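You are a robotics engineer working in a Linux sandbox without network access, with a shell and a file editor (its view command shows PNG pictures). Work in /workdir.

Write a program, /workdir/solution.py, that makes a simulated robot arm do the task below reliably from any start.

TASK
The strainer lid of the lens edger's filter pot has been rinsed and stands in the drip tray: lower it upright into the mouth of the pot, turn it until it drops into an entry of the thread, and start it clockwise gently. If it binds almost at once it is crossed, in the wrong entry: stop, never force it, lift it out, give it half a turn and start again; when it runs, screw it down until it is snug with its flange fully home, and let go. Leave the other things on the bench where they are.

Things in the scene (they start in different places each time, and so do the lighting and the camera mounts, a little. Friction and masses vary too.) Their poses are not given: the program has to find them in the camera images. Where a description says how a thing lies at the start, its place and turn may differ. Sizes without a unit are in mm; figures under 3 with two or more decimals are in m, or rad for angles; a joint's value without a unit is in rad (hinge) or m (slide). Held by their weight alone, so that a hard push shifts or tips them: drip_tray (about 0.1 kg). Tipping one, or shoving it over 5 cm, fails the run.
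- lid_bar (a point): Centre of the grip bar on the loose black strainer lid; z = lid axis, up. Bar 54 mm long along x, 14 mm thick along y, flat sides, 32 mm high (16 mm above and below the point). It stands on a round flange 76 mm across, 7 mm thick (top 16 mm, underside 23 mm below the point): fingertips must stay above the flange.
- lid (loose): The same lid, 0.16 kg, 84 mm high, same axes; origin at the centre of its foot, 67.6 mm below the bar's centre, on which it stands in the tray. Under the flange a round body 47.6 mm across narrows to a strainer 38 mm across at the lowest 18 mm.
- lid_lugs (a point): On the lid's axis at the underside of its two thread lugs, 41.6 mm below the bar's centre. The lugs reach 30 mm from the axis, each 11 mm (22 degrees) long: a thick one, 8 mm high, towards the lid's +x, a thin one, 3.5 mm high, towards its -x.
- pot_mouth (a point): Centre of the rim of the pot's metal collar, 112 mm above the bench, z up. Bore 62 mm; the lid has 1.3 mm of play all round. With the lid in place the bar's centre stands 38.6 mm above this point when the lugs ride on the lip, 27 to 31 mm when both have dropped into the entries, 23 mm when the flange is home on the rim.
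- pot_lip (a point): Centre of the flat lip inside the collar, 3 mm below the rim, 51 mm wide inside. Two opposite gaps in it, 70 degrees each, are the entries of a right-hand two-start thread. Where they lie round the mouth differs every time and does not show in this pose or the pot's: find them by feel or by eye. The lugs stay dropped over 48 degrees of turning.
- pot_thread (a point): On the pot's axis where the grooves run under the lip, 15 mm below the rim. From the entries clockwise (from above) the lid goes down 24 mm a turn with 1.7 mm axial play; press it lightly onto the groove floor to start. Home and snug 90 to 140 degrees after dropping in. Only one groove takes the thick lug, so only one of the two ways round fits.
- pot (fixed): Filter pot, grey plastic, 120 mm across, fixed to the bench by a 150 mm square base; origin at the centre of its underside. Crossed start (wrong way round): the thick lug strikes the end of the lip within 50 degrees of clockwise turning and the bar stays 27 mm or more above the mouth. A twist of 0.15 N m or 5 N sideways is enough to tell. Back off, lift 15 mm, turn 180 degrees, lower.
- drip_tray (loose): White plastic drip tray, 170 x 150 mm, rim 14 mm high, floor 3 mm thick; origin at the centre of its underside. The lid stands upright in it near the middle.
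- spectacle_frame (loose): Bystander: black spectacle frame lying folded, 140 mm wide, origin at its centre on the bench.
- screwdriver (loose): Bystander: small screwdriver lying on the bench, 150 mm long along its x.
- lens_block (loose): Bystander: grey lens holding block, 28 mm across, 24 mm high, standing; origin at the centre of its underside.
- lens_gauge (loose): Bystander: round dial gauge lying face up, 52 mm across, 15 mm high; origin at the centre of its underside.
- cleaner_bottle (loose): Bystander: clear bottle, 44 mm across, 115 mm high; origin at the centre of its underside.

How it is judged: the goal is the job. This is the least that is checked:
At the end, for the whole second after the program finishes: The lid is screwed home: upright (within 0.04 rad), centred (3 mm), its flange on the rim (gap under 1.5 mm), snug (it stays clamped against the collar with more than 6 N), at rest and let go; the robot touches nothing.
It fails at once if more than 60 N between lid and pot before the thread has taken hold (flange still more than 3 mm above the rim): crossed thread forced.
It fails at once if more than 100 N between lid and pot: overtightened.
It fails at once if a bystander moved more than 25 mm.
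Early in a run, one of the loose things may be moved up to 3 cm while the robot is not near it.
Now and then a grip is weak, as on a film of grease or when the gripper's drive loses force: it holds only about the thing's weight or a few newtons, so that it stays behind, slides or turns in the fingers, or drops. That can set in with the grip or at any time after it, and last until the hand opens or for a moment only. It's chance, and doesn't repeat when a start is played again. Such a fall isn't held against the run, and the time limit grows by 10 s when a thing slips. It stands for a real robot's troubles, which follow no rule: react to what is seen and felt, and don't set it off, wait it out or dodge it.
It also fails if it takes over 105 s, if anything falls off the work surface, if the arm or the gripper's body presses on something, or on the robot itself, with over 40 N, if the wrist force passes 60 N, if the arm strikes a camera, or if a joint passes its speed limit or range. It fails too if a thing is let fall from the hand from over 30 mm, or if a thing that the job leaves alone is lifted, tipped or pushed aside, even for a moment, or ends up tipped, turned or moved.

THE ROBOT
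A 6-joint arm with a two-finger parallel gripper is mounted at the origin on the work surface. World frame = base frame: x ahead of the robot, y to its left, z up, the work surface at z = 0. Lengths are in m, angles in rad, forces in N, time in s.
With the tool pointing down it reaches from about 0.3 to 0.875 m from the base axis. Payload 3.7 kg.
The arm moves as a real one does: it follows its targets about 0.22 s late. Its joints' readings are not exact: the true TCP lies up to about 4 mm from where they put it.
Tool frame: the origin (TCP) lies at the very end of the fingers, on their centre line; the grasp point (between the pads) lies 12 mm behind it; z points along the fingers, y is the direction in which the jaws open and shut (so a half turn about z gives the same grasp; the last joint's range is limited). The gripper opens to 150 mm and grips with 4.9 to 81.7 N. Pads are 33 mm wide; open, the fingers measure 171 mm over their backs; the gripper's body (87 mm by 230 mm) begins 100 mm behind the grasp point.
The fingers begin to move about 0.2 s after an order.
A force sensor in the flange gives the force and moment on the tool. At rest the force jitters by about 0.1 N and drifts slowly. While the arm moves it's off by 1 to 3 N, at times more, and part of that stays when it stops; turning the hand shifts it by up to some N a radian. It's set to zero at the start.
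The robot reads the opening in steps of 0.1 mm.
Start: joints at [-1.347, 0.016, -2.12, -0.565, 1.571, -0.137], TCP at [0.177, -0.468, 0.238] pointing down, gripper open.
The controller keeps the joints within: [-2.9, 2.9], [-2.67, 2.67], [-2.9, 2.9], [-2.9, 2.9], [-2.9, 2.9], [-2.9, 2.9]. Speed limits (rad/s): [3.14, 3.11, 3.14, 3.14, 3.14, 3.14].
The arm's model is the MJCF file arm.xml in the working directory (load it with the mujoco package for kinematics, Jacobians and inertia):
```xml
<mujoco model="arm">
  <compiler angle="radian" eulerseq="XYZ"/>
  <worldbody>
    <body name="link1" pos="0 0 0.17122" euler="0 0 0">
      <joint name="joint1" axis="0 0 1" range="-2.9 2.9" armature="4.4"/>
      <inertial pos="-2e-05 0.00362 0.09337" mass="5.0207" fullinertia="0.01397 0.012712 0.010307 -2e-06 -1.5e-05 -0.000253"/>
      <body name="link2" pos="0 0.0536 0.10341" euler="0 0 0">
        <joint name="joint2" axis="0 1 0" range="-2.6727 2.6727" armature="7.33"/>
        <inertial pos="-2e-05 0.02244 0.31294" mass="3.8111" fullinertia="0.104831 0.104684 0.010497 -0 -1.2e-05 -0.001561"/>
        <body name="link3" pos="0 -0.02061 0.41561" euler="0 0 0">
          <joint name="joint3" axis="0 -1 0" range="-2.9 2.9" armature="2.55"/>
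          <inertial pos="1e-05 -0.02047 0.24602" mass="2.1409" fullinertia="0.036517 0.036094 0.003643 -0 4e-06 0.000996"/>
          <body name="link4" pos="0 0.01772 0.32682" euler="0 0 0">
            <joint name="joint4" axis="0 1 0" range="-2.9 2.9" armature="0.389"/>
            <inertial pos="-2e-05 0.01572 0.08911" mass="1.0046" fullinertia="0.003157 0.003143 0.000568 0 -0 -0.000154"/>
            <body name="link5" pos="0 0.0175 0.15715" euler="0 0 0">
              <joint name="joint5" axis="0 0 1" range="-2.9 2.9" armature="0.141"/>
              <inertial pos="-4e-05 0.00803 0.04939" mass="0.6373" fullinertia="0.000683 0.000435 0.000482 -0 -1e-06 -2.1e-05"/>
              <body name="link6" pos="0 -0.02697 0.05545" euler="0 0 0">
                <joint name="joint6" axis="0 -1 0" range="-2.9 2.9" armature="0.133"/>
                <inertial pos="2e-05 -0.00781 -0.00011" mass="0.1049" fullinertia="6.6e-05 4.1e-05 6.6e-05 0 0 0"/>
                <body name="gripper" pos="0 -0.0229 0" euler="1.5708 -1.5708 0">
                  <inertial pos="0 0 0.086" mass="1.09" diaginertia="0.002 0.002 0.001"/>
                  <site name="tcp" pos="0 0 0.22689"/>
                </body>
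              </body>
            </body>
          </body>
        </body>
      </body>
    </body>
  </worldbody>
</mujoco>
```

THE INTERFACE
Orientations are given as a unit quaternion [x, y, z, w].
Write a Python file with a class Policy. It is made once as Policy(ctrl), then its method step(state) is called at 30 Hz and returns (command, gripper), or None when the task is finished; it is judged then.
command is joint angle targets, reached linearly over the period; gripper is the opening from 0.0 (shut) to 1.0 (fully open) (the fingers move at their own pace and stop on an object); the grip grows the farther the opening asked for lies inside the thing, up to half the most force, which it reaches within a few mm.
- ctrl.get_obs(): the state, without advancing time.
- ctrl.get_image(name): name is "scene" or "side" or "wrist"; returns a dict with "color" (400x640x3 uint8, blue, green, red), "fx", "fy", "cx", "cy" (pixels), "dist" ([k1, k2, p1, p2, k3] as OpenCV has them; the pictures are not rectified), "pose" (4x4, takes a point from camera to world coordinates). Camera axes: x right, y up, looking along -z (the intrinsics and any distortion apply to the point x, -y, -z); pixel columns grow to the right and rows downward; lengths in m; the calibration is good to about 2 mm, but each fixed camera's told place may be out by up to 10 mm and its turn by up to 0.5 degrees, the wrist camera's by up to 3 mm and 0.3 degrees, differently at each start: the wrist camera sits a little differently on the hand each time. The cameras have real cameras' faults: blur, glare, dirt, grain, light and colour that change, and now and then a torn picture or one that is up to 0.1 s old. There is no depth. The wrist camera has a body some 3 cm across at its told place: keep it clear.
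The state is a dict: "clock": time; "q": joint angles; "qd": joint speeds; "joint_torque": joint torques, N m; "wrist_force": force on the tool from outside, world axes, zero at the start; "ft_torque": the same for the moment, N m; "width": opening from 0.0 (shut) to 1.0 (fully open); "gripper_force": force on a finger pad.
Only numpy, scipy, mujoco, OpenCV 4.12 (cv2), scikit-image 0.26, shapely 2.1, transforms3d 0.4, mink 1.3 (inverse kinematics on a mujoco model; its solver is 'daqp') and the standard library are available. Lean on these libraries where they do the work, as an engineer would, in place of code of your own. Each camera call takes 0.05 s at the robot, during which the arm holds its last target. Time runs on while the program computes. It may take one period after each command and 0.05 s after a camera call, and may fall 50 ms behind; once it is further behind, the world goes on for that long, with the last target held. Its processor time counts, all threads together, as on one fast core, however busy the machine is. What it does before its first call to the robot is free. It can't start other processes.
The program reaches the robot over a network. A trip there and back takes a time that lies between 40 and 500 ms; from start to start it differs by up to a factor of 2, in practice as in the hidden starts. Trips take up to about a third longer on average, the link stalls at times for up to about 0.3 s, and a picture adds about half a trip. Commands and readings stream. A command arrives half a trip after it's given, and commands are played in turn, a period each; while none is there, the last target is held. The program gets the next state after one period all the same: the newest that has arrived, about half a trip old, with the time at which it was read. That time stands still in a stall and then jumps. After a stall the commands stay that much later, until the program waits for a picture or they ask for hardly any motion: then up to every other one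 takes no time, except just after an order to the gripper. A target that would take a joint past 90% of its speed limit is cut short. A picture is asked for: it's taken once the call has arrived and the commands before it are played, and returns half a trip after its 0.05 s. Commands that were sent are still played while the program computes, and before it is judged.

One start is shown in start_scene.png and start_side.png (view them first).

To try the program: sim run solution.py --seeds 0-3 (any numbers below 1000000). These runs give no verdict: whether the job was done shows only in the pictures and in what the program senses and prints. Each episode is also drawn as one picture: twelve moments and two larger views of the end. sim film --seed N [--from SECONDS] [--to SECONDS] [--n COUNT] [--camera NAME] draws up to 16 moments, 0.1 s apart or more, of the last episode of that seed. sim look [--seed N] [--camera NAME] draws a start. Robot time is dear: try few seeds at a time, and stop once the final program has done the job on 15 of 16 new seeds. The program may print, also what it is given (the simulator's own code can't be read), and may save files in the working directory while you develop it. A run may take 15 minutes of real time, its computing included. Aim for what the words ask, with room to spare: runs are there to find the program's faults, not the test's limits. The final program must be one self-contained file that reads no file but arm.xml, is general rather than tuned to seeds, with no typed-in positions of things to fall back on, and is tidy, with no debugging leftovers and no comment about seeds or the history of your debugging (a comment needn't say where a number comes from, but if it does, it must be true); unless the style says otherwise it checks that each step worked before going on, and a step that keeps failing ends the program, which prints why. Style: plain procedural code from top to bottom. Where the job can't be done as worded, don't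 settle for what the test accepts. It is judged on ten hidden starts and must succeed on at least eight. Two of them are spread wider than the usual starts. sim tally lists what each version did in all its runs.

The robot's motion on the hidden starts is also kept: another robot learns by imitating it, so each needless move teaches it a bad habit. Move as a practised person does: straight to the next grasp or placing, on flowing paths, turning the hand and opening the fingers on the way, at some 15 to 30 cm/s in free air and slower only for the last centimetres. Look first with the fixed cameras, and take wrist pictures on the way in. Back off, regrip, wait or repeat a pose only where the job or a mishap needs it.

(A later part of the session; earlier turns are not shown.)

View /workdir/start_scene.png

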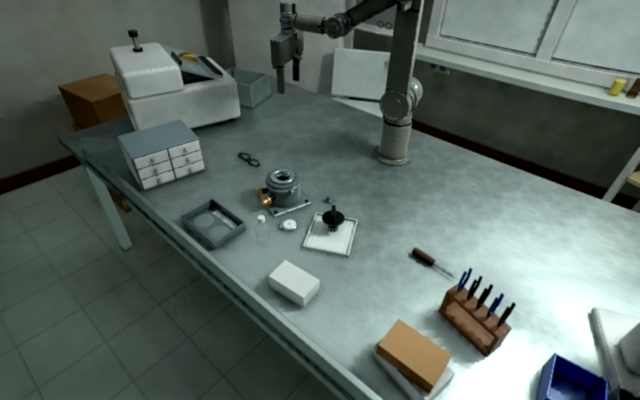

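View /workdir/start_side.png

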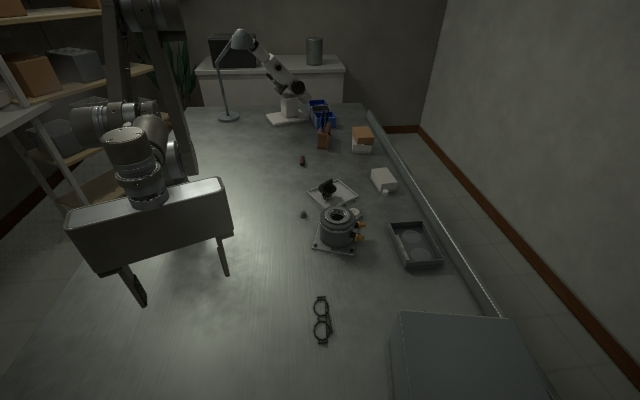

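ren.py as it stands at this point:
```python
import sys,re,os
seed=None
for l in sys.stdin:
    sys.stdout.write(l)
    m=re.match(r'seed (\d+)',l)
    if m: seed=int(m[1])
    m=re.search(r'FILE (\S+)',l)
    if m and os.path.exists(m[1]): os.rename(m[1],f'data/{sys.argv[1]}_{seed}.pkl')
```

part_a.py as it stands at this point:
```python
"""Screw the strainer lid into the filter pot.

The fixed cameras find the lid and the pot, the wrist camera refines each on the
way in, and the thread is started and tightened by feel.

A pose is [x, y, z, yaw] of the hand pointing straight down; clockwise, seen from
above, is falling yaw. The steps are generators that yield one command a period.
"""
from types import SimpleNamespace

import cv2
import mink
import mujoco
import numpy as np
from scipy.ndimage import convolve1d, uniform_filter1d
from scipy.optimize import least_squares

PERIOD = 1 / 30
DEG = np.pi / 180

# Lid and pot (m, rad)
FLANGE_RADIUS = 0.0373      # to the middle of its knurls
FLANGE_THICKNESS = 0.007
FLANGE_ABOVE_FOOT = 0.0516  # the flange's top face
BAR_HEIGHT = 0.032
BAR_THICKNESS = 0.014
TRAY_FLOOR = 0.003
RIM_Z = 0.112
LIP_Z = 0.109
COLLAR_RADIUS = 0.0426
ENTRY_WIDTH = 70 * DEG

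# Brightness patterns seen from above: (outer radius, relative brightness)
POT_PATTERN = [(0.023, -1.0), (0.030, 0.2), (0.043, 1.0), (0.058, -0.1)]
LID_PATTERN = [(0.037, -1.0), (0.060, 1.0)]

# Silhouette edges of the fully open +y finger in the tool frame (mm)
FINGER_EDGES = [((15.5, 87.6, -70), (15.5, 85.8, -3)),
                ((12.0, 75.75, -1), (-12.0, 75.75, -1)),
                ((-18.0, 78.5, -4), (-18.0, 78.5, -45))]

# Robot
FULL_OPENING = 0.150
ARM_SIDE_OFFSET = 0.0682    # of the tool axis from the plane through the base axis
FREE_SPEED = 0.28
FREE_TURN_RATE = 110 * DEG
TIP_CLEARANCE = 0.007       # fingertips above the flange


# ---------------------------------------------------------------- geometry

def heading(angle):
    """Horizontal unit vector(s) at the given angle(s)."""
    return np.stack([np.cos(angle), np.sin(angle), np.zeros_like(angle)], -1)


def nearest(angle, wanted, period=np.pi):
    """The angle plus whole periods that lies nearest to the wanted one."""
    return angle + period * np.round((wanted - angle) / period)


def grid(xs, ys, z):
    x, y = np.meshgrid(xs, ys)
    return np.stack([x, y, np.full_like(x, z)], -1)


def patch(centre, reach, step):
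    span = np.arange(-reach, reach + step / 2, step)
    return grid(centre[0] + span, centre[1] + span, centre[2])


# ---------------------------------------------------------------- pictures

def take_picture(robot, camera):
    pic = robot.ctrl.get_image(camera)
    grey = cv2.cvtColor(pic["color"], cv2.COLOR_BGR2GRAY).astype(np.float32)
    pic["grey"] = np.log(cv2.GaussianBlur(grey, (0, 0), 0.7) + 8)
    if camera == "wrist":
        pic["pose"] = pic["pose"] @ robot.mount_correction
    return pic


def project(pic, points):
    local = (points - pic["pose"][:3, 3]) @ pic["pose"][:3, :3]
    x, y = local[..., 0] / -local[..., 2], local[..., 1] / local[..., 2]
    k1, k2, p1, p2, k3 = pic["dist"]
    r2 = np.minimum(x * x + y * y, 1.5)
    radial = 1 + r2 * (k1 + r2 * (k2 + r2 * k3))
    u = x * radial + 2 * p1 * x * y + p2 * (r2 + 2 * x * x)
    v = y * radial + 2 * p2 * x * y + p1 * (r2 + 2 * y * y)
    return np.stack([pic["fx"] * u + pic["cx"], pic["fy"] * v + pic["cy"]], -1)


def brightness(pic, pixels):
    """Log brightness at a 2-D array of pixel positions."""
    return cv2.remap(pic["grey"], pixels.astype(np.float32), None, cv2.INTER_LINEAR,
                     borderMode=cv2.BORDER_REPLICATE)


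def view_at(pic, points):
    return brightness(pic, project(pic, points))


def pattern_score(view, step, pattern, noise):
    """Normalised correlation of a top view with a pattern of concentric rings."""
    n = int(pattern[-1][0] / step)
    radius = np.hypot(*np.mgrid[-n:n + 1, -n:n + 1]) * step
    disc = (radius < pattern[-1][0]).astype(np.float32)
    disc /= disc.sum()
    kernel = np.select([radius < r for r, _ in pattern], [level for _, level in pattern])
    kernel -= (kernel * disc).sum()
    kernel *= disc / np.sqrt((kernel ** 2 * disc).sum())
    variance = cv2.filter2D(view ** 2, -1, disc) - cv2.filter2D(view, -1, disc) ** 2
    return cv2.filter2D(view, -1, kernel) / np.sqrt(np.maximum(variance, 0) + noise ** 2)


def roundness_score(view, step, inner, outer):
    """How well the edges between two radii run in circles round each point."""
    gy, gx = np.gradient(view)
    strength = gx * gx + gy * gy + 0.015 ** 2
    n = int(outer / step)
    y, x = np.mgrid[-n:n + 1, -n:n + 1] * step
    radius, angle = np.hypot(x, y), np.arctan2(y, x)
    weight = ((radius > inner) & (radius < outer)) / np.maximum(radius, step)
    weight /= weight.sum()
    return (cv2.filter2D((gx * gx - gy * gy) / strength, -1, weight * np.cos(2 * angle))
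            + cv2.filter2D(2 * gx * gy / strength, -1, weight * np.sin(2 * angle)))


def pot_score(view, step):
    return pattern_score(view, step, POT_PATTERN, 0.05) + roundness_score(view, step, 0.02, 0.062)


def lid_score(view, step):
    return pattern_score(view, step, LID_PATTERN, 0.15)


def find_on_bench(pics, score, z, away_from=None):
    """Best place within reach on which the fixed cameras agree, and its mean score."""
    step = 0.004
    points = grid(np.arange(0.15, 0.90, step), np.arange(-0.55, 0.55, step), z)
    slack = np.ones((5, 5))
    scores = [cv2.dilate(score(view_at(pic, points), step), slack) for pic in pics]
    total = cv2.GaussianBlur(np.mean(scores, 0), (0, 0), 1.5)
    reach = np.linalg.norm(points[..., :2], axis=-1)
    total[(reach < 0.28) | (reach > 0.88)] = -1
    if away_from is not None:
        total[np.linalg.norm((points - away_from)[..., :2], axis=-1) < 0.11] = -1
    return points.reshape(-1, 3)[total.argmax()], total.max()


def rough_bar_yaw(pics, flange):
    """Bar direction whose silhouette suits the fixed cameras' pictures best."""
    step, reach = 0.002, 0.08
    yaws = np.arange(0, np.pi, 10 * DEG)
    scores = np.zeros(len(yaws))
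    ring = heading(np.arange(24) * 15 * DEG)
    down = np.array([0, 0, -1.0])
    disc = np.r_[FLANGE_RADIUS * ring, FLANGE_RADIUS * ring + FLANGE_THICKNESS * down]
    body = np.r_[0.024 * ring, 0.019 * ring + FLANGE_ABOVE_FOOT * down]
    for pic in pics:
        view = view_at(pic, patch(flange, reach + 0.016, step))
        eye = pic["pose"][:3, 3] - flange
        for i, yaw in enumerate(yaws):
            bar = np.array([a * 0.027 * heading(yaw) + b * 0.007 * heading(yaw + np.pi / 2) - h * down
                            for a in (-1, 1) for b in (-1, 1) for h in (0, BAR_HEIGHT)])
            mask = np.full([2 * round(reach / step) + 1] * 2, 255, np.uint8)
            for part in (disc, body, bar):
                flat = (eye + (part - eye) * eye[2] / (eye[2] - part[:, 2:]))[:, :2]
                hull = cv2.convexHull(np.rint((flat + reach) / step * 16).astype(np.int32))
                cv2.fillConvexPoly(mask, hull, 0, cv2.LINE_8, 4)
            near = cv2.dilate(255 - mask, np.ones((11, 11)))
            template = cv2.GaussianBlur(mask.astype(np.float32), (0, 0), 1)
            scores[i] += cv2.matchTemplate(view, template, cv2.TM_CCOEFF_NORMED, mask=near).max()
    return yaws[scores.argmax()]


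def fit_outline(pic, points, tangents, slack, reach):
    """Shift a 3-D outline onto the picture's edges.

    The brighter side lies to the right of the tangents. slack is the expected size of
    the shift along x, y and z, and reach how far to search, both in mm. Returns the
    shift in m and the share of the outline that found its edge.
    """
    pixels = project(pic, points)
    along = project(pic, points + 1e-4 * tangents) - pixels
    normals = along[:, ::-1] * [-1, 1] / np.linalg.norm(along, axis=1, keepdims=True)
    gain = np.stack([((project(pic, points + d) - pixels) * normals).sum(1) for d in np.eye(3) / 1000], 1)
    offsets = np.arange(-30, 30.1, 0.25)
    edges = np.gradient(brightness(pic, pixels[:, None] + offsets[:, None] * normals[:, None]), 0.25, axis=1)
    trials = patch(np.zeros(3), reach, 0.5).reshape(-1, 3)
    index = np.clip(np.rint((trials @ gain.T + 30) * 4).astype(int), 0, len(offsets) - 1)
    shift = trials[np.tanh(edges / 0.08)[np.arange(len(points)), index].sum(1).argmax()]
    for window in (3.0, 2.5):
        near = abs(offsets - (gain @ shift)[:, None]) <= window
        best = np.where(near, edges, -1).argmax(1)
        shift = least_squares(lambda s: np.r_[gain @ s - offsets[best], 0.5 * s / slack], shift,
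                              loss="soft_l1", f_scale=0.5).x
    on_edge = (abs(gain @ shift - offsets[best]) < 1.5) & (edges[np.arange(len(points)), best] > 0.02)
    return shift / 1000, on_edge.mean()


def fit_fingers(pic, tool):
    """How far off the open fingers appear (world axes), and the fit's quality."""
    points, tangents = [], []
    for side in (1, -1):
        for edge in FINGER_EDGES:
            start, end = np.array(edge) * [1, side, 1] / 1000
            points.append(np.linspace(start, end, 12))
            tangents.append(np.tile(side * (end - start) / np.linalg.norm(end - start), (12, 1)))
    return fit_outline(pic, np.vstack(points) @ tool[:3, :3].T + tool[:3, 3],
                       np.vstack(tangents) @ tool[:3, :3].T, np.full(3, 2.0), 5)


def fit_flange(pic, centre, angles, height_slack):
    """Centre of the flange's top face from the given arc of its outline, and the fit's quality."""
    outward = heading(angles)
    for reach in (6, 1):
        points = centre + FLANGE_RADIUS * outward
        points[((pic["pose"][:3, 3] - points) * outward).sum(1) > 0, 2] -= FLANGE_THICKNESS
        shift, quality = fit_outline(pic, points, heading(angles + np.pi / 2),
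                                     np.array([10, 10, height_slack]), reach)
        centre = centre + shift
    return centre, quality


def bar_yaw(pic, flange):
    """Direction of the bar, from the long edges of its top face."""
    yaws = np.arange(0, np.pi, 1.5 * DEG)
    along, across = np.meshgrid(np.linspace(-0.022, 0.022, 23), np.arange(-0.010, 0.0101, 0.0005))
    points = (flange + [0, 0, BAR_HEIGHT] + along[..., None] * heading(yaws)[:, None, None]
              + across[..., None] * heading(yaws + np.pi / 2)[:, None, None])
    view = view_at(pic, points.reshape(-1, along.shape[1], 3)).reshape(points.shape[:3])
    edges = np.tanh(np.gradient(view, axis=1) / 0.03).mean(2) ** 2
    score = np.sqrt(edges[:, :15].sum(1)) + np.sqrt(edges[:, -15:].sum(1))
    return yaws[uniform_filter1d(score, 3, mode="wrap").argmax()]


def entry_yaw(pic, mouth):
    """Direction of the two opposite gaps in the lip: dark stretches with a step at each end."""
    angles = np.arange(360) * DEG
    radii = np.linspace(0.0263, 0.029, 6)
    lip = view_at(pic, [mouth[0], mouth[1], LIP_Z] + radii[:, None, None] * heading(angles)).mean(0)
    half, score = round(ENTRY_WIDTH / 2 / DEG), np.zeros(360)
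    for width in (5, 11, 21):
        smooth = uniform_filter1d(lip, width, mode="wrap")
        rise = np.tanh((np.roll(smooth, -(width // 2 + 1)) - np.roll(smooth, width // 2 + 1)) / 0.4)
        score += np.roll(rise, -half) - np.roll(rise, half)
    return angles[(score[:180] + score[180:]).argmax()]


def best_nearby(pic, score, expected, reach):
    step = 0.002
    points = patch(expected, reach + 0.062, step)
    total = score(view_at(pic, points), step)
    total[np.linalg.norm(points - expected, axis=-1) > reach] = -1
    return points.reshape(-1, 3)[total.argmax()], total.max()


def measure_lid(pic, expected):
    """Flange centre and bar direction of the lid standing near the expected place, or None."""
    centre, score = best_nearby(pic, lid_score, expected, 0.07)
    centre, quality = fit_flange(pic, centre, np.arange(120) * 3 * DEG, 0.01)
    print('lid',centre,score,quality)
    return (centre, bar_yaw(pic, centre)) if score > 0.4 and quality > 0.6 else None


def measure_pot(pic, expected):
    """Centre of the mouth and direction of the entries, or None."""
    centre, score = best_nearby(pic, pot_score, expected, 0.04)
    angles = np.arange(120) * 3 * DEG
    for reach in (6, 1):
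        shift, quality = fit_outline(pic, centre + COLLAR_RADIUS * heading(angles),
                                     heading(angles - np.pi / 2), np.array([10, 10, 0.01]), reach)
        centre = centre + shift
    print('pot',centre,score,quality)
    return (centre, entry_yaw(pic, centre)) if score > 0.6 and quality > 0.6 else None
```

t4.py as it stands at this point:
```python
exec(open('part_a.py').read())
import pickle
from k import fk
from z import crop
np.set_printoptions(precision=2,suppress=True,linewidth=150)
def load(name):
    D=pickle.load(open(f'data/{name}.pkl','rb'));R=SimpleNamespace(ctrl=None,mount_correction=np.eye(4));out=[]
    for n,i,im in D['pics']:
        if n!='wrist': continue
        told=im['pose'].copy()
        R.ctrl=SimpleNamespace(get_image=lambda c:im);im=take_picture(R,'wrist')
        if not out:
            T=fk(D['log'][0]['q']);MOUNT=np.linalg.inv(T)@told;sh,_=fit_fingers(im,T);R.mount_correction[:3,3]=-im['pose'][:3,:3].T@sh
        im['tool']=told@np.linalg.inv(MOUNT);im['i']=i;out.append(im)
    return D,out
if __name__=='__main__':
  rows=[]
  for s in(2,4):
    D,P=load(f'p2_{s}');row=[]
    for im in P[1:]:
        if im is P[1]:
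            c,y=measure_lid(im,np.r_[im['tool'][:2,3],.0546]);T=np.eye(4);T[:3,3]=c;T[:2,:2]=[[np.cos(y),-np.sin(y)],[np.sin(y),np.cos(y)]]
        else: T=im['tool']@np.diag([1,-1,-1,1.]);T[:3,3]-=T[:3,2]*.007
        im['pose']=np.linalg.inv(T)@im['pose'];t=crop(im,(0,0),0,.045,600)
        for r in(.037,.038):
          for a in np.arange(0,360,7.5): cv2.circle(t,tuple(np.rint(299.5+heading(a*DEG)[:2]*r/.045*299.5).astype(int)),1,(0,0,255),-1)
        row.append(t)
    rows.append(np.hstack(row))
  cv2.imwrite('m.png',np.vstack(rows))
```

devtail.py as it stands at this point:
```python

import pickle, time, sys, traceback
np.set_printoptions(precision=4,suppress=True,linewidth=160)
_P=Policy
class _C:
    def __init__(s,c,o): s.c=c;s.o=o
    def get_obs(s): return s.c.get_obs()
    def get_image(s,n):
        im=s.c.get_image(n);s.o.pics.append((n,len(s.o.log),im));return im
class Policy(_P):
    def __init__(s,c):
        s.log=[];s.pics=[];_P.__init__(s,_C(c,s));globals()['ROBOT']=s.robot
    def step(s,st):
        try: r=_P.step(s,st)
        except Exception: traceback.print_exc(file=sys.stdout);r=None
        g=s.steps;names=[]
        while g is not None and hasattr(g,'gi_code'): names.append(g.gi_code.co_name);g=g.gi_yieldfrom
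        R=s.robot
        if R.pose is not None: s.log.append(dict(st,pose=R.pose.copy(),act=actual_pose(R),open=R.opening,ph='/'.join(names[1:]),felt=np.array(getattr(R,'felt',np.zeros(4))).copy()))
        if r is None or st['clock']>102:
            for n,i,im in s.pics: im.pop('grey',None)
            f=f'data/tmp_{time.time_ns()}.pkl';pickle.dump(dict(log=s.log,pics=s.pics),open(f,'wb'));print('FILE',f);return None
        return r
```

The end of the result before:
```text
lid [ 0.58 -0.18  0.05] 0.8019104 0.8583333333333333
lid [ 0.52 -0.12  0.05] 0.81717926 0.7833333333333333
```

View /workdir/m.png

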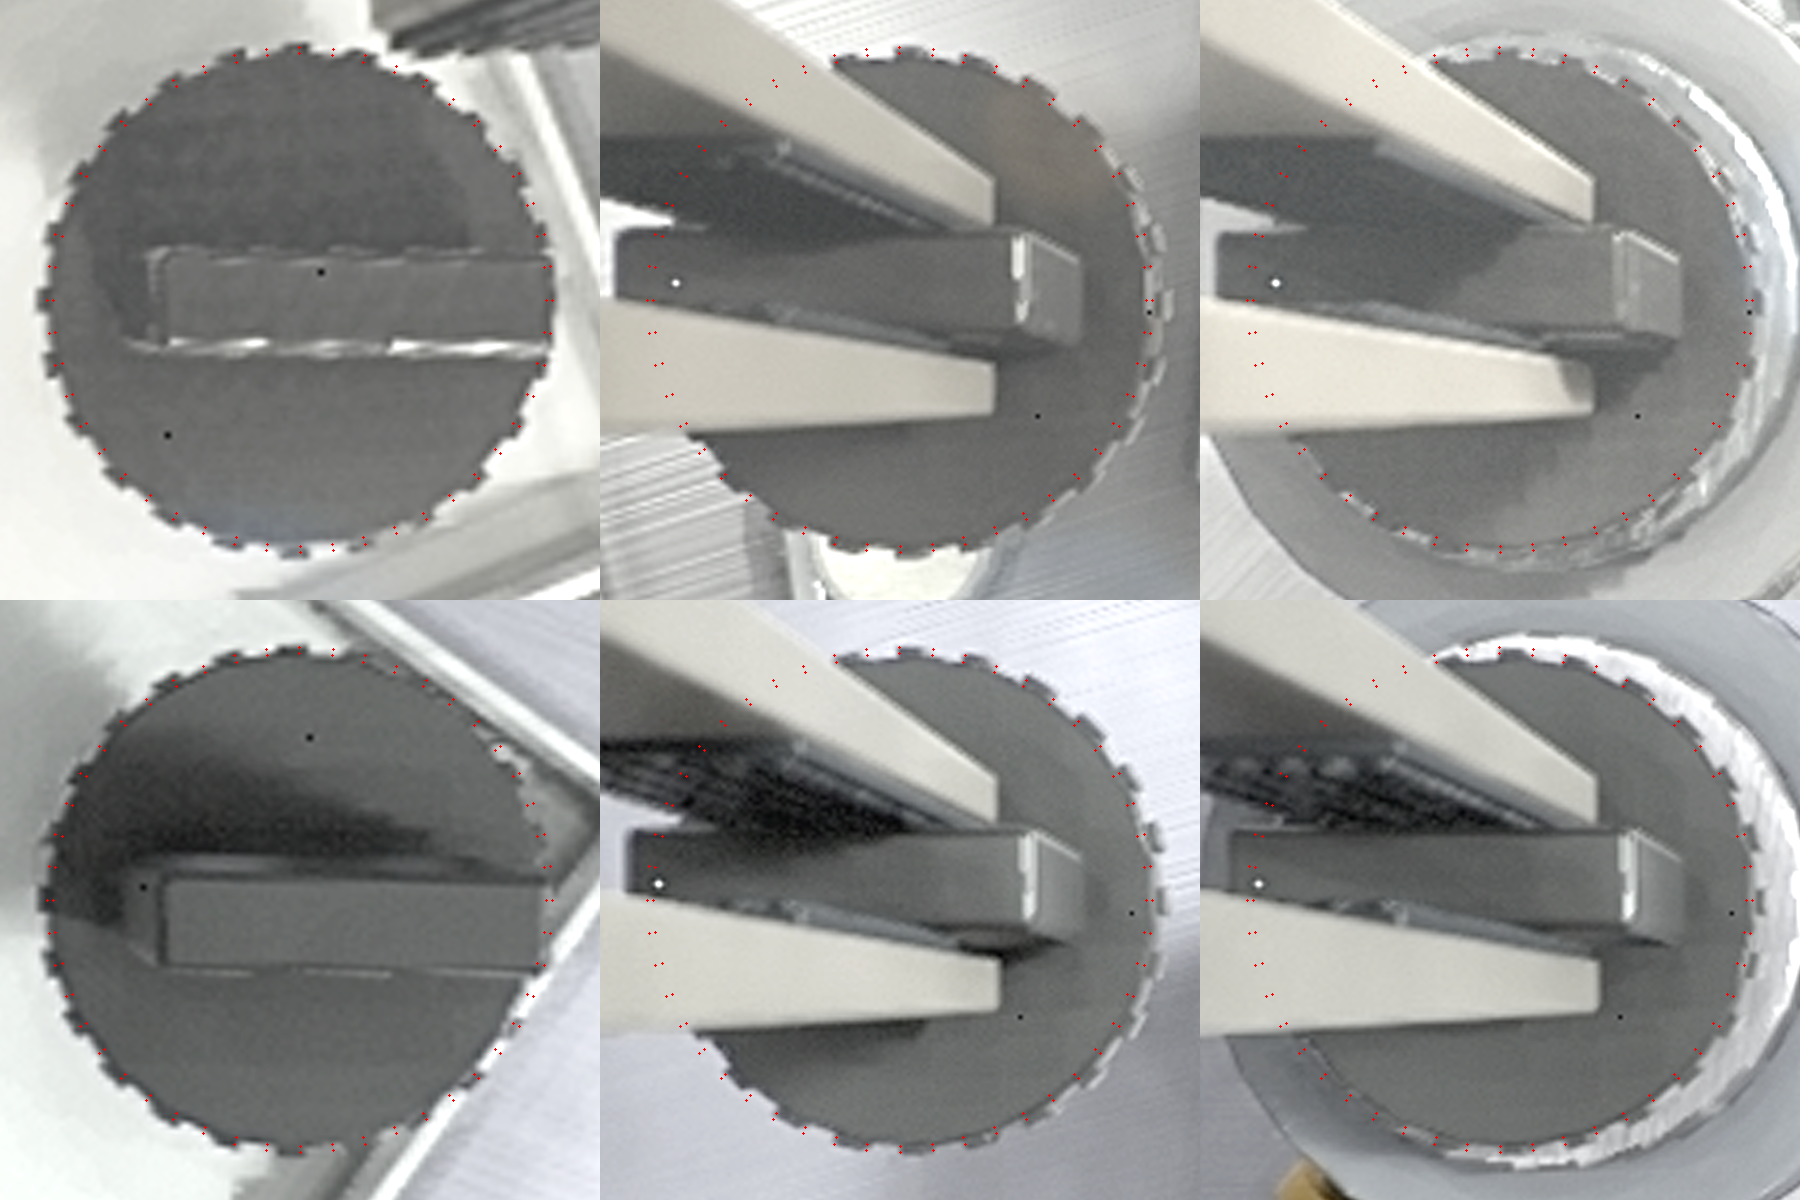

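```bash
cd /workdir; python - <<'E'
s=open('part_a.py').read()
s=s.replace('FLANGE_RADIUS = 0.0373      # to the middle of its knurls','FLANGE_RADIUS = 0.037       # between its knurls\nKNURL_PITCH = 15 * DEG      # the first knurl is in line with the bar')
s=s.replace('''    trials = patch(np.zeros(3), reach, 0.5).reshape(-1, 3)
''','''    trials = np.stack(np.meshgrid(*[np.arange(-r, r + 0.1, 0.5) for r in reach]), -1).reshape(-1, 3)
''').replace('''slack is the expected size of
    the shift along x, y and z, and reach how far to search, both in mm.''','''slack is the expected size of
    the shift and reach how far to search, both in mm along x, y and z.''')
s=s.replace("np.full(3, 2.0), 5)","(2, 2, 2), (5, 5, 0))")
a=s.index('def fit_flange');b=s.index('def bar_yaw')
s=s[:a]+'''def fit_circle(pic, centre, radius, angles, dark_inside, slack, reach):
    """Centre of a level circle, seen at the given angles, and the fit's quality."""
    tangents = heading(angles + (np.pi / 2 if dark_inside else -np.pi / 2))
    shift, quality = fit_outline(pic, centre + radius * heading(angles), tangents, slack, reach)
    return centre + shift, quality


def between_knurls(yaw, first, last):
    """Angles on the flange's plain edge, from one knurl to another, counted from the bar."""
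    gaps = yaw + (np.arange(first, last) + 0.5) * KNURL_PITCH
    return (gaps[:, None] + np.array([-1.5, 0, 1.5]) * DEG).ravel()


'''+s[b:]
a=s.index('def measure_lid')
s=s[:a]+'''def measure_lid(pic, expected):
    """Flange centre and bar direction of the lid standing near the expected place, or None."""
    centre, score = best_nearby(pic, lid_score, expected, 0.07)
    centre, _ = fit_circle(pic, centre, FLANGE_RADIUS, ALL_ROUND, True, LEVEL_SLACK, (6, 6, 0))
    yaw = bar_yaw(pic, centre)
    centre, quality = fit_circle(pic, centre, FLANGE_RADIUS, between_knurls(yaw, 0, 24), True,
                                 LEVEL_SLACK, (2, 2, 0))
    print('lid',centre,score,quality) #DBG
    return (centre, yaw) if score > 0.4 and quality > 0.55 else None


def measure_pot(pic, expected):
    """Centre of the mouth and direction of the entries, or None."""
    centre, score = best_nearby(pic, pot_score, expected, 0.04)
    for reach in (6, 1):
        centre, quality = fit_circle(pic, centre, COLLAR_RADIUS, ALL_ROUND, False, LEVEL_SLACK, (reach, reach, 0))
    print('pot',centre,score,quality) #DBG
    return (centre, entry_yaw(pic, centre)) if score > 0.6 and quality > 0.55 else None


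def measure_sag(pic, pose):
    """How much lower than it was gripped the lid sits between the fingers, or None."""
    usual = pose[:3] - [0, 0, TIP_CLEARANCE]
    centre, quality = fit_circle(pic, usual - [0, 0, 0.008], FLANGE_RADIUS, between_knurls(pose[3], -8, 7), True,
                                 (1, 1, 20), (1.5, 1.5, 16))
    print('sag',(centre-usual)*1e3,quality) #DBG
    return usual[2] - centre[2] if quality > 0.5 else None

'''
s=s.replace('''# Silhouette edges''','''ALL_ROUND = np.arange(0, 360, 3) * DEG
LEVEL_SLACK = (10, 10, 0.01)    # for fitting an outline whose height is known (mm)

# Silhouette edges''')
open('part_a.py','w').write(s)
E
cat > t5.py <<'E'
exec(open('t4.py').read().split("if __name__")[0])
np.set_printoptions(precision=4)
for s in(2,3,4):
    D,P=load(f'p2_{s}');im=P[1];c,y=measure_lid(im,np.r_[im['tool'][:2,3],.0546])
    g=[l for l in D['log'] if l['ph']==''][3]['pose'];print(s,'new-old in tool',(c-g[:3])@heading(g[3])*1e3,(c-g[:3])@heading(g[3]+np.pi/2)*1e3)
    for im in P[2:]:
        T=im['tool'];yaw=np.arctan2(T[1,0],T[0,0])
        for dz in(0,.012,-.005): measure_sag(im,np.r_[T[:3,3]+[0,0,dz],yaw])
        c,q=fit_circle(im,T[:3,3]-[0,0,.007],.037,between_knurls(yaw,-8,7),True,(10,10,10),(3,3,3));print('  free',T[:3,:3].T@(c-T[:3,3])*1e3,q)
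E
python t5.py
```

```text
lid [ 0.5765 -0.182   0.0546] 0.8019104 0.9166666666666666
2 new-old in tool 1.6061440758607226 1.425570063544052
sag [ 0.8094  0.5522 -0.4694] 0.9111111111111111
sag [ 1.3992  1.8142 -6.403 ] 0.7333333333333333
sag [1.3344 0.7847 8.2694] 0.8
  free [1.0963 0.6566 5.9506] 0.8888888888888888
sag [ 0.9951 -0.2665 -1.6955] 0.9555555555555556
sag [ 1.8856 -0.0865 -9.1882] 0.8888888888888888
sag [1.1173 0.0237 4.1438] 0.6888888888888889
  free [0.9737 1.1665 6.401 ] 0.9777777777777777
lid [0.4859 0.1834 0.0546] 0.7728111 0.9444444444444444
3 new-old in tool -0.06947611613513067 1.1380183040879626
sag [  2.7664   1.0753 -18.3796] 0.2
sag [ -1.2919   0.8291 -11.3666] 0.13333333333333333
sag [  2.0042   0.7351 -13.0993] 0.24444444444444444
  free [ 3.5319 -1.9434 10.9596] 0.15555555555555556
sag [ -1.9721   0.2434 -17.372 ] 0.4
sag [ 1.9027  1.8289 -9.4725] 0.4444444444444444
sag [ -2.0122   0.4413 -15.7889] 0.4444444444444444
  free [-1.0716 -2.3843  4.287 ] 0.4888888888888889
lid [ 0.5193 -0.1171  0.0546] 0.81717926 0.9027777777777778
4 new-old in tool -0.5301042154326465 1.476488192907362
sag [ 0.363   0.9224 -2.1503] 0.9777777777777777
sag [ 0.9707  1.9495 -8.0929] 0.8444444444444444
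sag [0.3325 0.9347 3.7272] 0.8444444444444444
  free [1.3726 0.3575 7.3156] 0.8888888888888888
sag [ 0.3697  0.9503 -2.2028] 0.9777777777777777
sag [ 0.4061  1.747  -9.8705] 0.8666666666666667
sag [0.2942 0.9211 3.7694] 0.9111111111111111
  free [1.2753 0.4126 7.5003] 0.9333333333333333
```

```bash
cd /workdir; sed -i 's/s.o.pics.append((n,len(s.o.log),im))/s.o.pics.append((n,len(s.o.log),dict(im)))/' devtail.py
sed -i "s/        told=im\['pose'\].copy()/        if name.startswith('p2'): im['pose']=im['pose']@np.linalg.inv(R.mount_correction)\n        told=im['pose'].copy()/" t4.py; python t5.py
```

```text
lid [ 0.575  -0.1829  0.0546] 0.80329055 0.9166666666666666
2 new-old in tool 0.610516400769793 -0.017857043613562457
sag [ 0.8094  0.5522 -0.4694] 0.9111111111111111
sag [ 1.3992  1.8142 -6.403 ] 0.7333333333333333
sag [1.3344 0.7847 8.2694] 0.8
  free [1.0963 0.6566 5.9506] 0.8888888888888888
sag [ 0.9951 -0.2665 -1.6955] 0.9555555555555556
sag [ 1.8856 -0.0865 -9.1882] 0.8888888888888888
sag [1.1173 0.0237 4.1438] 0.6888888888888889
  free [0.9737 1.1665 6.401 ] 0.9777777777777777
lid [0.4856 0.1822 0.0546] 0.77170765 0.9444444444444444
3 new-old in tool 0.38178945139016296 0.04974456323787943
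sag [  2.7664   1.0753 -18.3796] 0.2
sag [ -1.2919   0.8291 -11.3666] 0.13333333333333333
sag [  2.0042   0.7351 -13.0993] 0.24444444444444444
  free [ 3.5319 -1.9434 10.9596] 0.15555555555555556
sag [ -1.9721   0.2434 -17.372 ] 0.4
sag [ 1.9027  1.8289 -9.4725] 0.4444444444444444
sag [ -2.0122   0.4413 -15.7889] 0.4444444444444444
  free [-1.0716 -2.3843  4.287 ] 0.4888888888888889
lid [ 0.5184 -0.1191  0.0546] 0.81959426 0.875
4 new-old in tool 0.9549478751440865 -0.04716569042283477
sag [ 0.363   0.9224 -2.1503] 0.9777777777777777
sag [ 0.9707  1.9495 -8.0929] 0.8444444444444444
sag [0.3325 0.9347 3.7272] 0.8444444444444444
  free [1.3726 0.3575 7.3156] 0.8888888888888888
sag [ 0.3697  0.9503 -2.2028] 0.9777777777777777
sag [ 0.4061  1.747  -9.8705] 0.8666666666666667
sag [0.2942 0.9211 3.7694] 0.9111111111111111
  free [1.2753 0.4126 7.5003] 0.9333333333333333
```

```bash
cd /workdir; python - <<'E'
s=open('part_a.py').read()
a=s.index('def measure_sag')
s=s[:a]+'''def measure_held_lid(pic, pose):
    """Where the flange is, from where a good grip has it (world axes), or None."""
    usual = pose[:3] - [0, 0, TIP_CLEARANCE]
    centre, angles = usual - [0, 0, 0.007], between_knurls(pose[3], -8, 7)
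    for reach in ((2, 2, 15), (1, 1, 1)):
        centre, quality = fit_circle(pic, centre, FLANGE_RADIUS, angles, True, (5, 5, 20), reach)
    print('held',(centre-usual)*1e3,quality) #DBG
    return centre - usual if quality > 0.55 else None

'''
s=s.replace('''ENTRY_WIDTH = 70 * DEG
''','''ENTRY_WIDTH = 70 * DEG
THREAD_LEAD = 0.024 / (2 * np.pi)

# Heights of the bar's centre above the mouth
BAR_HOME = 0.023
BAR_IN_ENTRY = 0.029        # lugs on the groove floor in the middle of the entries
BAR_DROPPED = 0.0345        # any lower, the lugs are not on the lip
BAR_LIFTED = 0.043          # lugs clear of the lip
BAR_ABOVE_MOUTH = 0.052     # only the narrow strainer is in the mouth

# Clockwise turns from the middle of the entries
TURN_INSERT = 14 * DEG
TURN_MAY_BIND = 20 * DEG
TURN_RUNS = 28.5 * DEG      # a crossed lid cannot get this far
TURN_HOME = 88 * DEG
TURN_MAY_TIGHTEN = 104 * DEG
TURN_LIMIT = 135 * DEG

# What is felt (N, N m)
TOUCH_FORCE = 3.0
PRESS_FORCE = 3.5
BIND_FORCE = 5.0
BIND_TWIST = 0.15
SNUG_TWIST = 0.45
FIRM_GRIP = 20.0
''')
s=s.replace('''TIP_CLEARANCE = 0.007       # fingertips above the flange
''','''WRIST_RANGE = 2.86
TIP_CLEARANCE = 0.007       # fingertips above the flange
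LOOK_Z = 0.160              # fingertips clear of the pot and the bottle
CARRY_Z = 0.195             # the lid's foot clear of the pot and the bottle
SENSOR_TO_LUGS = 0.27
GRIP_OPENING = 0.006


class GiveUp(Exception):
    """A step keeps failing."""


class LidLost(Exception):
    """The lid is no longer between the fingers."""
''')
open('part_a.py','w').write(s)
E
cat > part_c.py <<'E'

def look(robot, measure, *args):
    """Measure something in a wrist picture, with a second try for a spoilt picture."""
    yield from hold(robot, 0.17)
    for _ in range(2):
        robot.picture = take_picture(robot, "wrist")
        found = measure(robot.picture, *args)
        if found is not None:
            return found
    return None


# ---------------------------------------------------------------- feeling

def sense(robot, state):
    """Note the new readings; robot.felt is [x force, y force, z force, twist] on the lid."""
    robot.stale = robot.stale + 1 if robot.state and state["clock"] == robot.state["clock"] else 0
    robot.state = state
    # The moments tell the sideways force with less noise and drift than the force readings.
    moment = state["ft_torque"]
    robot.readings.append([-moment[1] / SENSOR_TO_LUGS, moment[0] / SENSOR_TO_LUGS,
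                           state["wrist_force"][2], moment[2]])
    robot.felt = np.mean(list(robot.readings)[-2:], 0) - robot.tare


def zero_forces(robot):
    robot.tare = np.mean(robot.readings, 0)
    robot.felt = np.zeros(4)


def gap(robot):
    return robot.state["width"] * FULL_OPENING


def grip_is_firm(robot):
    return robot.state["gripper_force"] > FIRM_GRIP and abs(gap(robot) - BAR_THICKNESS) < 0.002


def check_held(robot):
    if gap(robot) < BAR_THICKNESS - 0.003:
        raise LidLost


def bar_height(robot, pose):
    return pose[2] - TIP_CLEARANCE - robot.sag + BAR_HEIGHT / 2 - RIM_Z


def hand_height(robot, bar):
    return bar + TIP_CLEARANCE + robot.sag - BAR_HEIGHT / 2 + RIM_Z


def turned(robot, pose):
    return robot.entry - pose[3]


def turn_available(robot):
    """How far from the middle of the entries the wrist can take the lid."""
    return robot.entry - yaw_for_wrist(robot.pose, WRIST_RANGE)


def comply(robot, climb=0.0, turn=0.0, press=None):
    """One period of motion that gives way to side forces; turn is clockwise.

    With press, the hand also seeks that downward force. It waits while the link stalls.
    """
    check_held(robot)
    if np.linalg.norm(robot.felt[:3]) > 35:
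        raise GiveUp("the lid is jammed in the mouth")
    if robot.stale < 3:
        side = robot.felt[:2] - np.clip(robot.felt[:2], -0.7, 0.7)
        if press is not None:
            climb += 0.00015 * (robot.felt[2] - press)
        robot.pose = robot.pose + np.r_[0.00015 * side, climb, -turn] * PERIOD
    return command(robot)


def glide_in_mouth(robot, *legs):
    """Like glide, but giving way to side forces. False if the lid meets a stop."""
    path = plan_path(robot.pose, legs, 0.4)
    for step in np.diff(np.vstack([robot.pose, path]), axis=0):
        robot.pose = robot.pose + step
        yield comply(robot)


# ---------------------------------------------------------------- the hand

def close_fingers(robot):
    """Grip the bar. True once the grip is firm."""
    robot.opening = GRIP_OPENING
    for _ in range(round(1.8 / PERIOD)):
        yield command(robot)
        if grip_is_firm(robot):
            return True
    return False


def open_fingers(robot, opening):
    robot.opening = opening
    for _ in range(round(2.5 / PERIOD)):
        yield command(robot)
        if gap(robot) > opening - 0.008 and robot.state["gripper_force"] < 1:
            return
    raise GiveUp("the fingers do not open")


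def regrip(robot, half_turn_back=False):
    """Let the lid rest in the pot and grip it afresh, at the usual height."""
    for _ in range(3):
        now = actual_pose(robot)
        # A bar that lags behind the hand wedges the 33 mm wide pads apart.
        lag = np.clip((gap(robot) - BAR_THICKNESS) / 0.033, 0, 30 * DEG)
        pose = np.r_[robot.pose[:2], now[2] - robot.sag, now[3] + lag + np.pi * half_turn_back]
        yield from open_fingers(robot, 0.072 if half_turn_back else 0.028)
        yield from glide(robot, (pose, 0.05), blend=0.4)
        robot.entry += np.pi * half_turn_back
        robot.sag, half_turn_back = 0.0, False
        yield from hold(robot, 0.1)
        gripped = yield from close_fingers(robot)
        zero_forces(robot)
        if gripped:
            return
        check_held(robot)
    raise GiveUp("the grip on the lid stays weak")


# ---------------------------------------------------------------- the job

def survey(robot):
    """Rough places of the lid and the pot, and the wrist camera's true seat on the hand."""
    for _ in range(3):
        pic = take_picture(robot, "wrist")
        shift, quality = fit_fingers(pic, tool_frame(robot, robot.q))
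        print('mount',shift,quality) #DBG
        if quality > 0.6:
            robot.mount_correction[:3, 3] = -pic["pose"][:3, :3].T @ shift
            break
    for _ in range(3):
        pics = [take_picture(robot, camera) for camera in ("scene", "side")]
        lid, lid_match = find_on_bench(pics, lid_score, TRAY_FLOOR + FLANGE_ABOVE_FOOT)
        pot, pot_match = find_on_bench(pics, pot_score, RIM_Z, away_from=lid)
        print('survey',lid,lid_match,pot,pot_match) #DBG
        if lid_match > 0.45 and pot_match > 0.55:
            return lid, rough_bar_yaw(pics, lid), pot
    raise GiveUp("the fixed cameras do not show the lid and the pot")


def pick_up(robot, lid, yaw):
    """Look at the standing lid on the way in and grip its bar. Returns its flange's centre."""
    robot.opening = 0.080
    yield from glide(robot, (np.r_[lid[:2], LOOK_Z, yaw], FREE_SPEED))
    found = yield from look(robot, measure_lid, lid)
    if found is None:
        raise GiveUp("lid not found")
    lid, yaw = found[0], nearest(found[1], yaw)
    robot.opening = 0.036
    yield from glide(robot, (np.r_[lid[:2], lid[2] + BAR_HEIGHT + 0.02, yaw], 0.2),
                     (np.r_[lid[:2], lid[2] + TIP_CLEARANCE, yaw], 0.12), blend=0.4)
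    for _ in range(3):
        if (yield from close_fingers(robot)):
            return lid
        check_held(robot)
        yield from open_fingers(robot, 0.028)
    raise GiveUp("the grip on the lid stays weak")


def carry(robot, *legs, blend=0.6):
    for step in glide(robot, *legs, blend=blend):
        check_held(robot)
        yield step


def insertion_yaw(robot):
    """Yaw at which to lower the lid: late in the entries, as far as the wrist allows."""
    return np.clip(robot.entry - TURN_INSERT, yaw_for_wrist(robot.mouth, WRIST_RANGE),
                   yaw_for_wrist(robot.mouth, -WRIST_RANGE))


def bring_to_mouth(robot, pot):
    """Carry the lid over, look at the mouth on the way in and dip the strainer into it."""
    start = robot.pose.copy()
    bearing = np.arctan2(pot[1] - start[1], pot[0] - start[0])
    yaw = np.clip(yaw_for_wrist(pot, -65 * DEG), bearing - 75 * DEG, bearing + 75 * DEG)
    view = np.r_[(pot - 0.105 * heading(bearing))[:2], CARRY_Z, yaw]
    risen = start + (view - start) * min(1, 0.03 / np.linalg.norm((view - start)[:2]))
    risen[2] = CARRY_Z
    yield from carry(robot, (np.r_[start[:2], CARRY_Z - 0.03, start[3]], 0.22), (risen, FREE_SPEED), (view, FREE_SPEED))
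    found = yield from look(robot, measure_pot, pot)
    check_held(robot)
    if found is None:
        raise GiveUp("the wrist camera does not show the pot's mouth")
    robot.mouth, entry = found
    offset = measure_held_lid(robot.picture, robot.pose)
    if offset is not None:
        note_offset(robot, offset)
    # Of the two ways round, take the nearer that leaves the wrist room to screw the lid home.
    lowest = yaw_for_wrist(robot.mouth, WRIST_RANGE) + TURN_LIMIT
    highest = yaw_for_wrist(robot.mouth, -WRIST_RANGE) + TURN_INSERT
    robot.entry = nearest(entry, np.clip(yaw + TURN_INSERT, lowest + np.pi / 2, highest - np.pi / 2))
    above = np.r_[robot.mouth[:2], CARRY_Z + robot.sag, insertion_yaw(robot)]
    dipped = np.r_[robot.mouth[:2], hand_height(robot, BAR_ABOVE_MOUTH), above[3]]
    yield from carry(robot, (above, 0.2), (dipped, 0.07), blend=0.4)
    yield from hold(robot, 0.2)
    zero_forces(robot)


def note_offset(robot, offset):
    """Take account of where the lid sits in the hand, without moving the hand."""
    forward = heading(robot.pose[3])
    robot.pivot += offset @ forward
    robot.pose = robot.pose + np.r_[(offset @ forward) * forward, 0]
    robot.sag = -offset[2] if abs(offset[2]) > 0.003 else 0.0


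def lower_until_touch(robot):
    """Sink the lid until it bears on something. False if it does not."""
    while robot.felt[2] < TOUCH_FORCE:
        height = bar_height(robot, robot.pose)
        if height < BAR_HOME:
            return False
        yield comply(robot, climb=-0.009 if height > BAR_IN_ENTRY + 0.0005 else -0.003)
    robot.pose[2] = max(robot.pose[2], actual_pose(robot)[2] - 0.0008)
    return True


def feel_for_entry(robot):
    """Turn the lid on the lip under a light press until it loses its support."""
    direction = 1 if robot.pose[3] + 135 * DEG > yaw_for_wrist(robot.pose, -WRIST_RANGE) else -1
    start = actual_pose(robot)
    while bar_height(robot, actual_pose(robot)) > BAR_DROPPED + 0.002:
        if abs(robot.pose[3] - start[3]) > 150 * DEG or abs(robot.felt[3]) > 2 * BIND_TWIST:
            return
        supported = robot.felt[2] > 1.5
        yield comply(robot, climb=0 if supported else -0.004, turn=direction * 20 * DEG * supported, press=PRESS_FORCE)
    if abs(robot.pose[3] - start[3]) > 25 * DEG:
        robot.entry = robot.pose[3] - direction * 10 * DEG


def drop_into_entry(robot):
    """Lower the lid until its lugs bear on the groove floor."""
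    for _ in range(4):
        touched = yield from lower_until_touch(robot)
        expected = BAR_IN_ENTRY - THREAD_LEAD * turned(robot, robot.pose)
        error = bar_height(robot, actual_pose(robot)) - expected
        print('touch',touched,error*1e3,robot.state['clock']) #DBG
        if touched and abs(error) < 0.0035 and robot.sag == 0 and grip_is_firm(robot):
            return
        offset = yield from look(robot, measure_held_lid, robot.pose)
        if offset is not None:
            note_offset(robot, offset)
        if robot.sag != 0 or not touched or not grip_is_firm(robot):
            print("The lid has slipped in the fingers: gripping it afresh.")
            yield from regrip(robot)
        elif bar_height(robot, actual_pose(robot)) > BAR_DROPPED:
            print("The lugs ride on the lip: feeling for the entries.")
            yield from feel_for_entry(robot)
        else:
            return
    raise GiveUp("the lid does not drop into an entry")


def thread_runs(robot):
    """Start the lid gently clockwise. False, and backed off, if it binds."""
    if turn_available(robot) < TURN_RUNS + 5 * DEG:
        yield from regrip(robot, half_turn_back=True)
    least_side = np.inf
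    while turned(robot, actual_pose(robot)) < TURN_RUNS:
        side = np.linalg.norm(robot.felt[:2])
        least_side = min(least_side, side)
        if robot.felt[3] > BIND_TWIST or side > least_side + BIND_FORCE:
            print('bind',turned(robot, actual_pose(robot))/DEG,robot.felt,robot.state['clock']) #DBG
            robot.pose[3] = actual_pose(robot)[3] + 2 * DEG
            return False
        if not grip_is_firm(robot):
            yield from regrip(robot)
        rate = np.interp(turned(robot, robot.pose), [TURN_MAY_BIND - 4 * DEG, TURN_MAY_BIND], [12 * DEG, 3 * DEG])
        yield comply(robot, climb=-THREAD_LEAD * rate, turn=rate, press=PRESS_FORCE)
    return True


def half_turn(robot):
    """Lift a crossed lid out of the entries and bring it over them the other way round."""
    for _ in range(3):
        lifted = np.r_[robot.pose[:2], hand_height(robot, BAR_LIFTED), min(robot.pose[3] + 4 * DEG, yaw_for_wrist(robot.pose, -WRIST_RANGE))]
        yield from glide_in_mouth(robot, (lifted, 0.05))
        yield from hold(robot, 0.1)
        offset = yield from look(robot, measure_held_lid, robot.pose)
        if offset is None or offset[2] > -0.003:
            break
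        print("The lid stayed behind: gripping it afresh.")
        note_offset(robot, offset)
        yield from regrip(robot)
    else:
        raise GiveUp("the lid cannot be lifted out")
    room = yaw_for_wrist(robot.mouth, -WRIST_RANGE) - (robot.entry + np.pi)
    robot.entry += np.pi if room > -18 * DEG else -np.pi
    yield from glide_in_mouth(robot, (np.r_[robot.pose[:3], insertion_yaw(robot)], 0.05))
    yield from hold(robot, 0.45)
    robot.tare[2:] = np.mean(robot.readings, 0)[2:]


def run_down(robot, end):
    """Screw the running lid down briskly, to the given turn."""
    rate = 3 * DEG
    while turned(robot, robot.pose) < end - 0.5 * DEG:
        if not grip_is_firm(robot):
            return
        if robot.felt[3] > SNUG_TWIST:
            raise GiveUp("the lid binds in the thread")
        rate = min(rate + 90 * DEG * PERIOD, 40 * DEG, 4 * DEG + 4 * (end - turned(robot, robot.pose)))
        descending = turned(robot, robot.pose) < TURN_HOME
        yield comply(robot, climb=-THREAD_LEAD * rate * descending, turn=rate,
                     press=np.clip(robot.felt[2], -1, PRESS_FORCE + 1))


def tighten(robot):
    """Turn on slowly until the lid is snug. False if the grip gives way first."""
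    slack_twist = robot.felt[3]
    while robot.felt[3] - slack_twist < SNUG_TWIST:
        if not grip_is_firm(robot):
            return False
        if turned(robot, robot.pose) > TURN_LIMIT:
            raise GiveUp("the lid does not come snug")
        slack_twist = min(slack_twist, robot.felt[3] + 0.02)
        rate = np.interp(robot.felt[3] - slack_twist, [0.05, 0.3], [4 * DEG, 1 * DEG])
        yield comply(robot, turn=rate, press=np.clip(robot.felt[2], -1, PRESS_FORCE + 1))
    print('snug',turned(robot, actual_pose(robot))/DEG,bar_height(robot,actual_pose(robot)),robot.felt,slack_twist,robot.state['clock']) #DBG
    robot.pose[3] = actual_pose(robot)[3]
    return True


def screw_home(robot):
    for _ in range(5):
        yield from run_down(robot, min(TURN_MAY_TIGHTEN, turn_available(robot)))
        short_of_room = turn_available(robot) < TURN_LIMIT
        if not short_of_room and grip_is_firm(robot) and (yield from tighten(robot)):
            return
        yield from hold(robot, 0.3)
        yield from regrip(robot, half_turn_back=short_of_room)
    raise GiveUp("the lid keeps slipping in the fingers")


def let_go(robot):
    yield from open_fingers(robot, 0.030)
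    yield from glide(robot, (robot.pose + [0, 0, 0.06, 0], 0.15), blend=0.4)
    yield from hold(robot, 0.3)


def job(robot):
    lid, yaw, pot = survey(robot)
    for _ in range(4):
        try:
            lid = yield from pick_up(robot, lid, nearest(yaw, yaw_for_wrist(lid, -30 * DEG)))
            yaw = robot.pose[3]
            yield from bring_to_mouth(robot, pot)
            break
        except LidLost:
            print("The lid has slipped out of the fingers.",robot.state['clock'],actual_pose(robot))
            robot.pivot = robot.sag = 0.0
    else:
        raise GiveUp("the lid keeps slipping out of the fingers")
    for _ in range(4):
        yield from drop_into_entry(robot)
        if (yield from thread_runs(robot)):
            break
        print("The lid binds, so it is crossed: giving it half a turn.")
        yield from half_turn(robot)
    else:
        raise GiveUp("the lid binds either way round")
    yield from screw_home(robot)
    yield from let_go(robot)
    print("The lid is screwed home.")


def run(robot):
    robot.q = robot.state["q"].copy()
    robot.pose = actual_pose(robot)
    try:
        yield from job(robot)
    except GiveUp as reason:
        print(f"Stopped: {reason}.")

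E
cat > part_pol.py <<'E'

class Policy:
    def __init__(self, ctrl):
        self.robot = SimpleNamespace(
            ctrl=ctrl,
            kinematics=mink.Configuration(mujoco.MjModel.from_xml_path("arm.xml")),
            ik_task=mink.FrameTask("tcp", "site", position_cost=1.0, orientation_cost=1.0),
            state=None, stale=0,            # newest readings, and for how many periods they have stood still
            readings=deque(maxlen=8), tare=np.zeros(4), felt=np.zeros(4),
            q=None, pose=None, opening=FULL_OPENING,    # what is commanded
            picture=None, mount_correction=np.eye(4),
            pivot=0.0, sag=0.0,             # the lid in the hand: along the tool's x, and downward
            mouth=None, entry=None)         # the mouth's centre, and the hand's yaw with the lugs mid-entry
        self.steps = run(self.robot)

    def step(self, state):
        sense(self.robot, state)
        return next(self.steps, None)
E
sed -i 's/^from types import SimpleNamespace/from collections import deque\nfrom types import SimpleNamespace/' part_a.py
cat > mk.sh <<'E'
cat part_a.py part_b.py part_c.py part_pol.py > full.py; cat full.py devtail.py > dev.py; grep -v '#DBG' full.py > solution.py
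E
sh mk.sh; sim run dev.py --seeds 0-3 | python ren.py d | grep -v 'FILE\|drawn\|printed'
```

```text
seed 0: ran (26.32 s, 0.07 s of it while the program computed)
  peaks (forces smoothed over 0.04 s; joint_speed as a share of its limit): {'wrist_N': 5.8, 'joint_speed': 0.63}
    mount [-0.0022  0.0004  0.0008] 0.9166666666666666
    survey [ 0.494  -0.078   0.0546] 0.7331065 [0.486 0.27  0.112] 1.3132389
    lid [ 0.4987 -0.0718  0.0546] 0.8349813 1.0
    pot [0.492  0.2694 0.112 ] 1.1449432 0.7833333333333333
    held [-0.1233 -1.5068 -1.0385] 0.7777777777777778
    touch True 0.30636893641056495 13.1167
    bind 25.204128973839886 [0.8656 5.2607 1.1546 0.1322] 15.9833
    The lid binds, so it is crossed: giving it half a turn.
    held [ 1.7029 -0.4011 -9.2163] 1.0
    The lid stayed behind: gripping it afresh.
    held [-1.5975 -0.1692 -9.3381] 0.9777777777777777
    The lid stayed behind: gripping it afresh.
    held [  0.073    0.3598 -17.1615] 0.9333333333333333
    The lid stayed behind: gripping it afresh.
    Stopped: the lid cannot be lifted out.
seed 1: ran (32.76 s)
  peaks (forces smoothed over 0.04 s; joint_speed as a share of its limit): {'wrist_N': 7.77, 'joint_speed': 0.61}
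    mount [ 0.0006  0.0011 -0.0001] 1.0
    survey [0.482  0.338  0.0546] 0.7454907 [ 0.598 -0.286  0.112] 0.7760655
    lid [0.4748 0.3345 0.0546] 0.8311865 1.0
    The lid has slipped out of the fingers. 6.9333 [0.474  0.3341 0.0895 2.7752]
    lid [0.475  0.3326 0.0546] 0.8494617 0.9861111111111112
    pot [ 0.5855 -0.2854  0.112 ] 1.2904301 1.0
    held [ 0.8314  2.1962 -2.059 ] 0.9555555555555556
    touch True 0.7265730870301169 19.2917
    snug 116.48111355909987 0.023687617465691688 [ 1.4061  0.7934 -2.9111  0.3868] -0.07397380437999553 29.725
    The lid is screwed home.
seed 2: ran (46.84 s, 0.09 s of it while the program computed)
  peaks (forces smoothed over 0.04 s; joint_speed as a share of its limit): {'wrist_N': 32.2, 'joint_speed': 0.61}
    mount [-0.0018  0.001  -0.002 ] 1.0
    survey [ 0.582  -0.17    0.0546] 0.7802253 [0.598 0.166 0.112] 1.2778424
    lid [ 0.575  -0.1829  0.0546] 0.8068726 0.9444444444444444
    pot [0.5915 0.1546 0.112 ] 1.3520432 0.9583333333333334
    held [ 1.2488 -4.1179  1.0785] 0.9111111111111111
    touch True 14.656006039253992 10.7
    held [ 2.0846  2.7002 -6.4111] 0.7333333333333333
    The lid has slipped in the fingers: gripping it afresh.
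    touch True 8.231208447510255 12.9167
    held [-0.0808 -2.9498 -7.8891] 0.8888888888888888
    The lid has slipped in the fingers: gripping it afresh.
    touch True 0.38600157817693037 15.275
    bind 25.93058380011922 [ 4.8847 -1.7339  5.1331  0.1101] 18.4417
    The lid binds, so it is crossed: giving it half a turn.
    held [ 0.2947 -0.7631 -2.1726] 0.9333333333333333
    touch True 13.700578657885101 22.7
    held [ 0.0165  0.2196 -0.5766] 1.0
    The lugs ride on the lip: feeling for the entries.
    touch True 0.7477251985190149 26.6667
    bind -8.014175628937009 [-7.5889 -3.7159 11.9208 -0.045 ] 26.9333
    The lid binds, so it is crossed: giving it half a turn.
    held [-0.7233 -0.364  -0.7175] 1.0
    touch True 0.42386040937003944 32.8667
    bind 25.045183273598266 [ 5.0416 -2.7704 -0.3997  0.1529] 35.7917
    The lid binds, so it is crossed: giving it half a turn.
    held [ 0.5771 -0.451  -2.1823] 0.9555555555555556
    touch True 0.8358572263698661 41.5417
    bind 14.020395058454081 [-7.405  -2.0145 10.8748 -0.0532] 41.7833
    The lid binds, so it is crossed: giving it half a turn.
    held [-0.842   0.01   -1.4473] 1.0
    Stopped: the lid binds either way round.
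seed 3: ran (26.88 s, 0.07 s of it while the program computed)
  peaks (forces smoothed over 0.04 s; joint_speed as a share of its limit): {'wrist_N': 10.02, 'joint_speed': 0.66}
    mount [-0.0008 -0.0009  0.0006] 0.9583333333333334
    survey [0.494  0.186  0.0546] 0.67659885 [ 0.542 -0.262  0.112] 1.164597
    lid [0.4856 0.1823 0.0546] 0.7837181 0.9305555555555556
    pot [ 0.5378 -0.2604  0.112 ] 1.2835923 0.9833333333333333
    held [ 0.7631  2.0793 -2.1246] 1.0
    touch True 0.7546568488213147 13.6917
    snug 115.11980478669814 0.023660975689282035 [-2.2646 -2.271  -1.2189  0.4641] 0.007808558567894242 23.7583
    The lid is screwed home.
4 run
```

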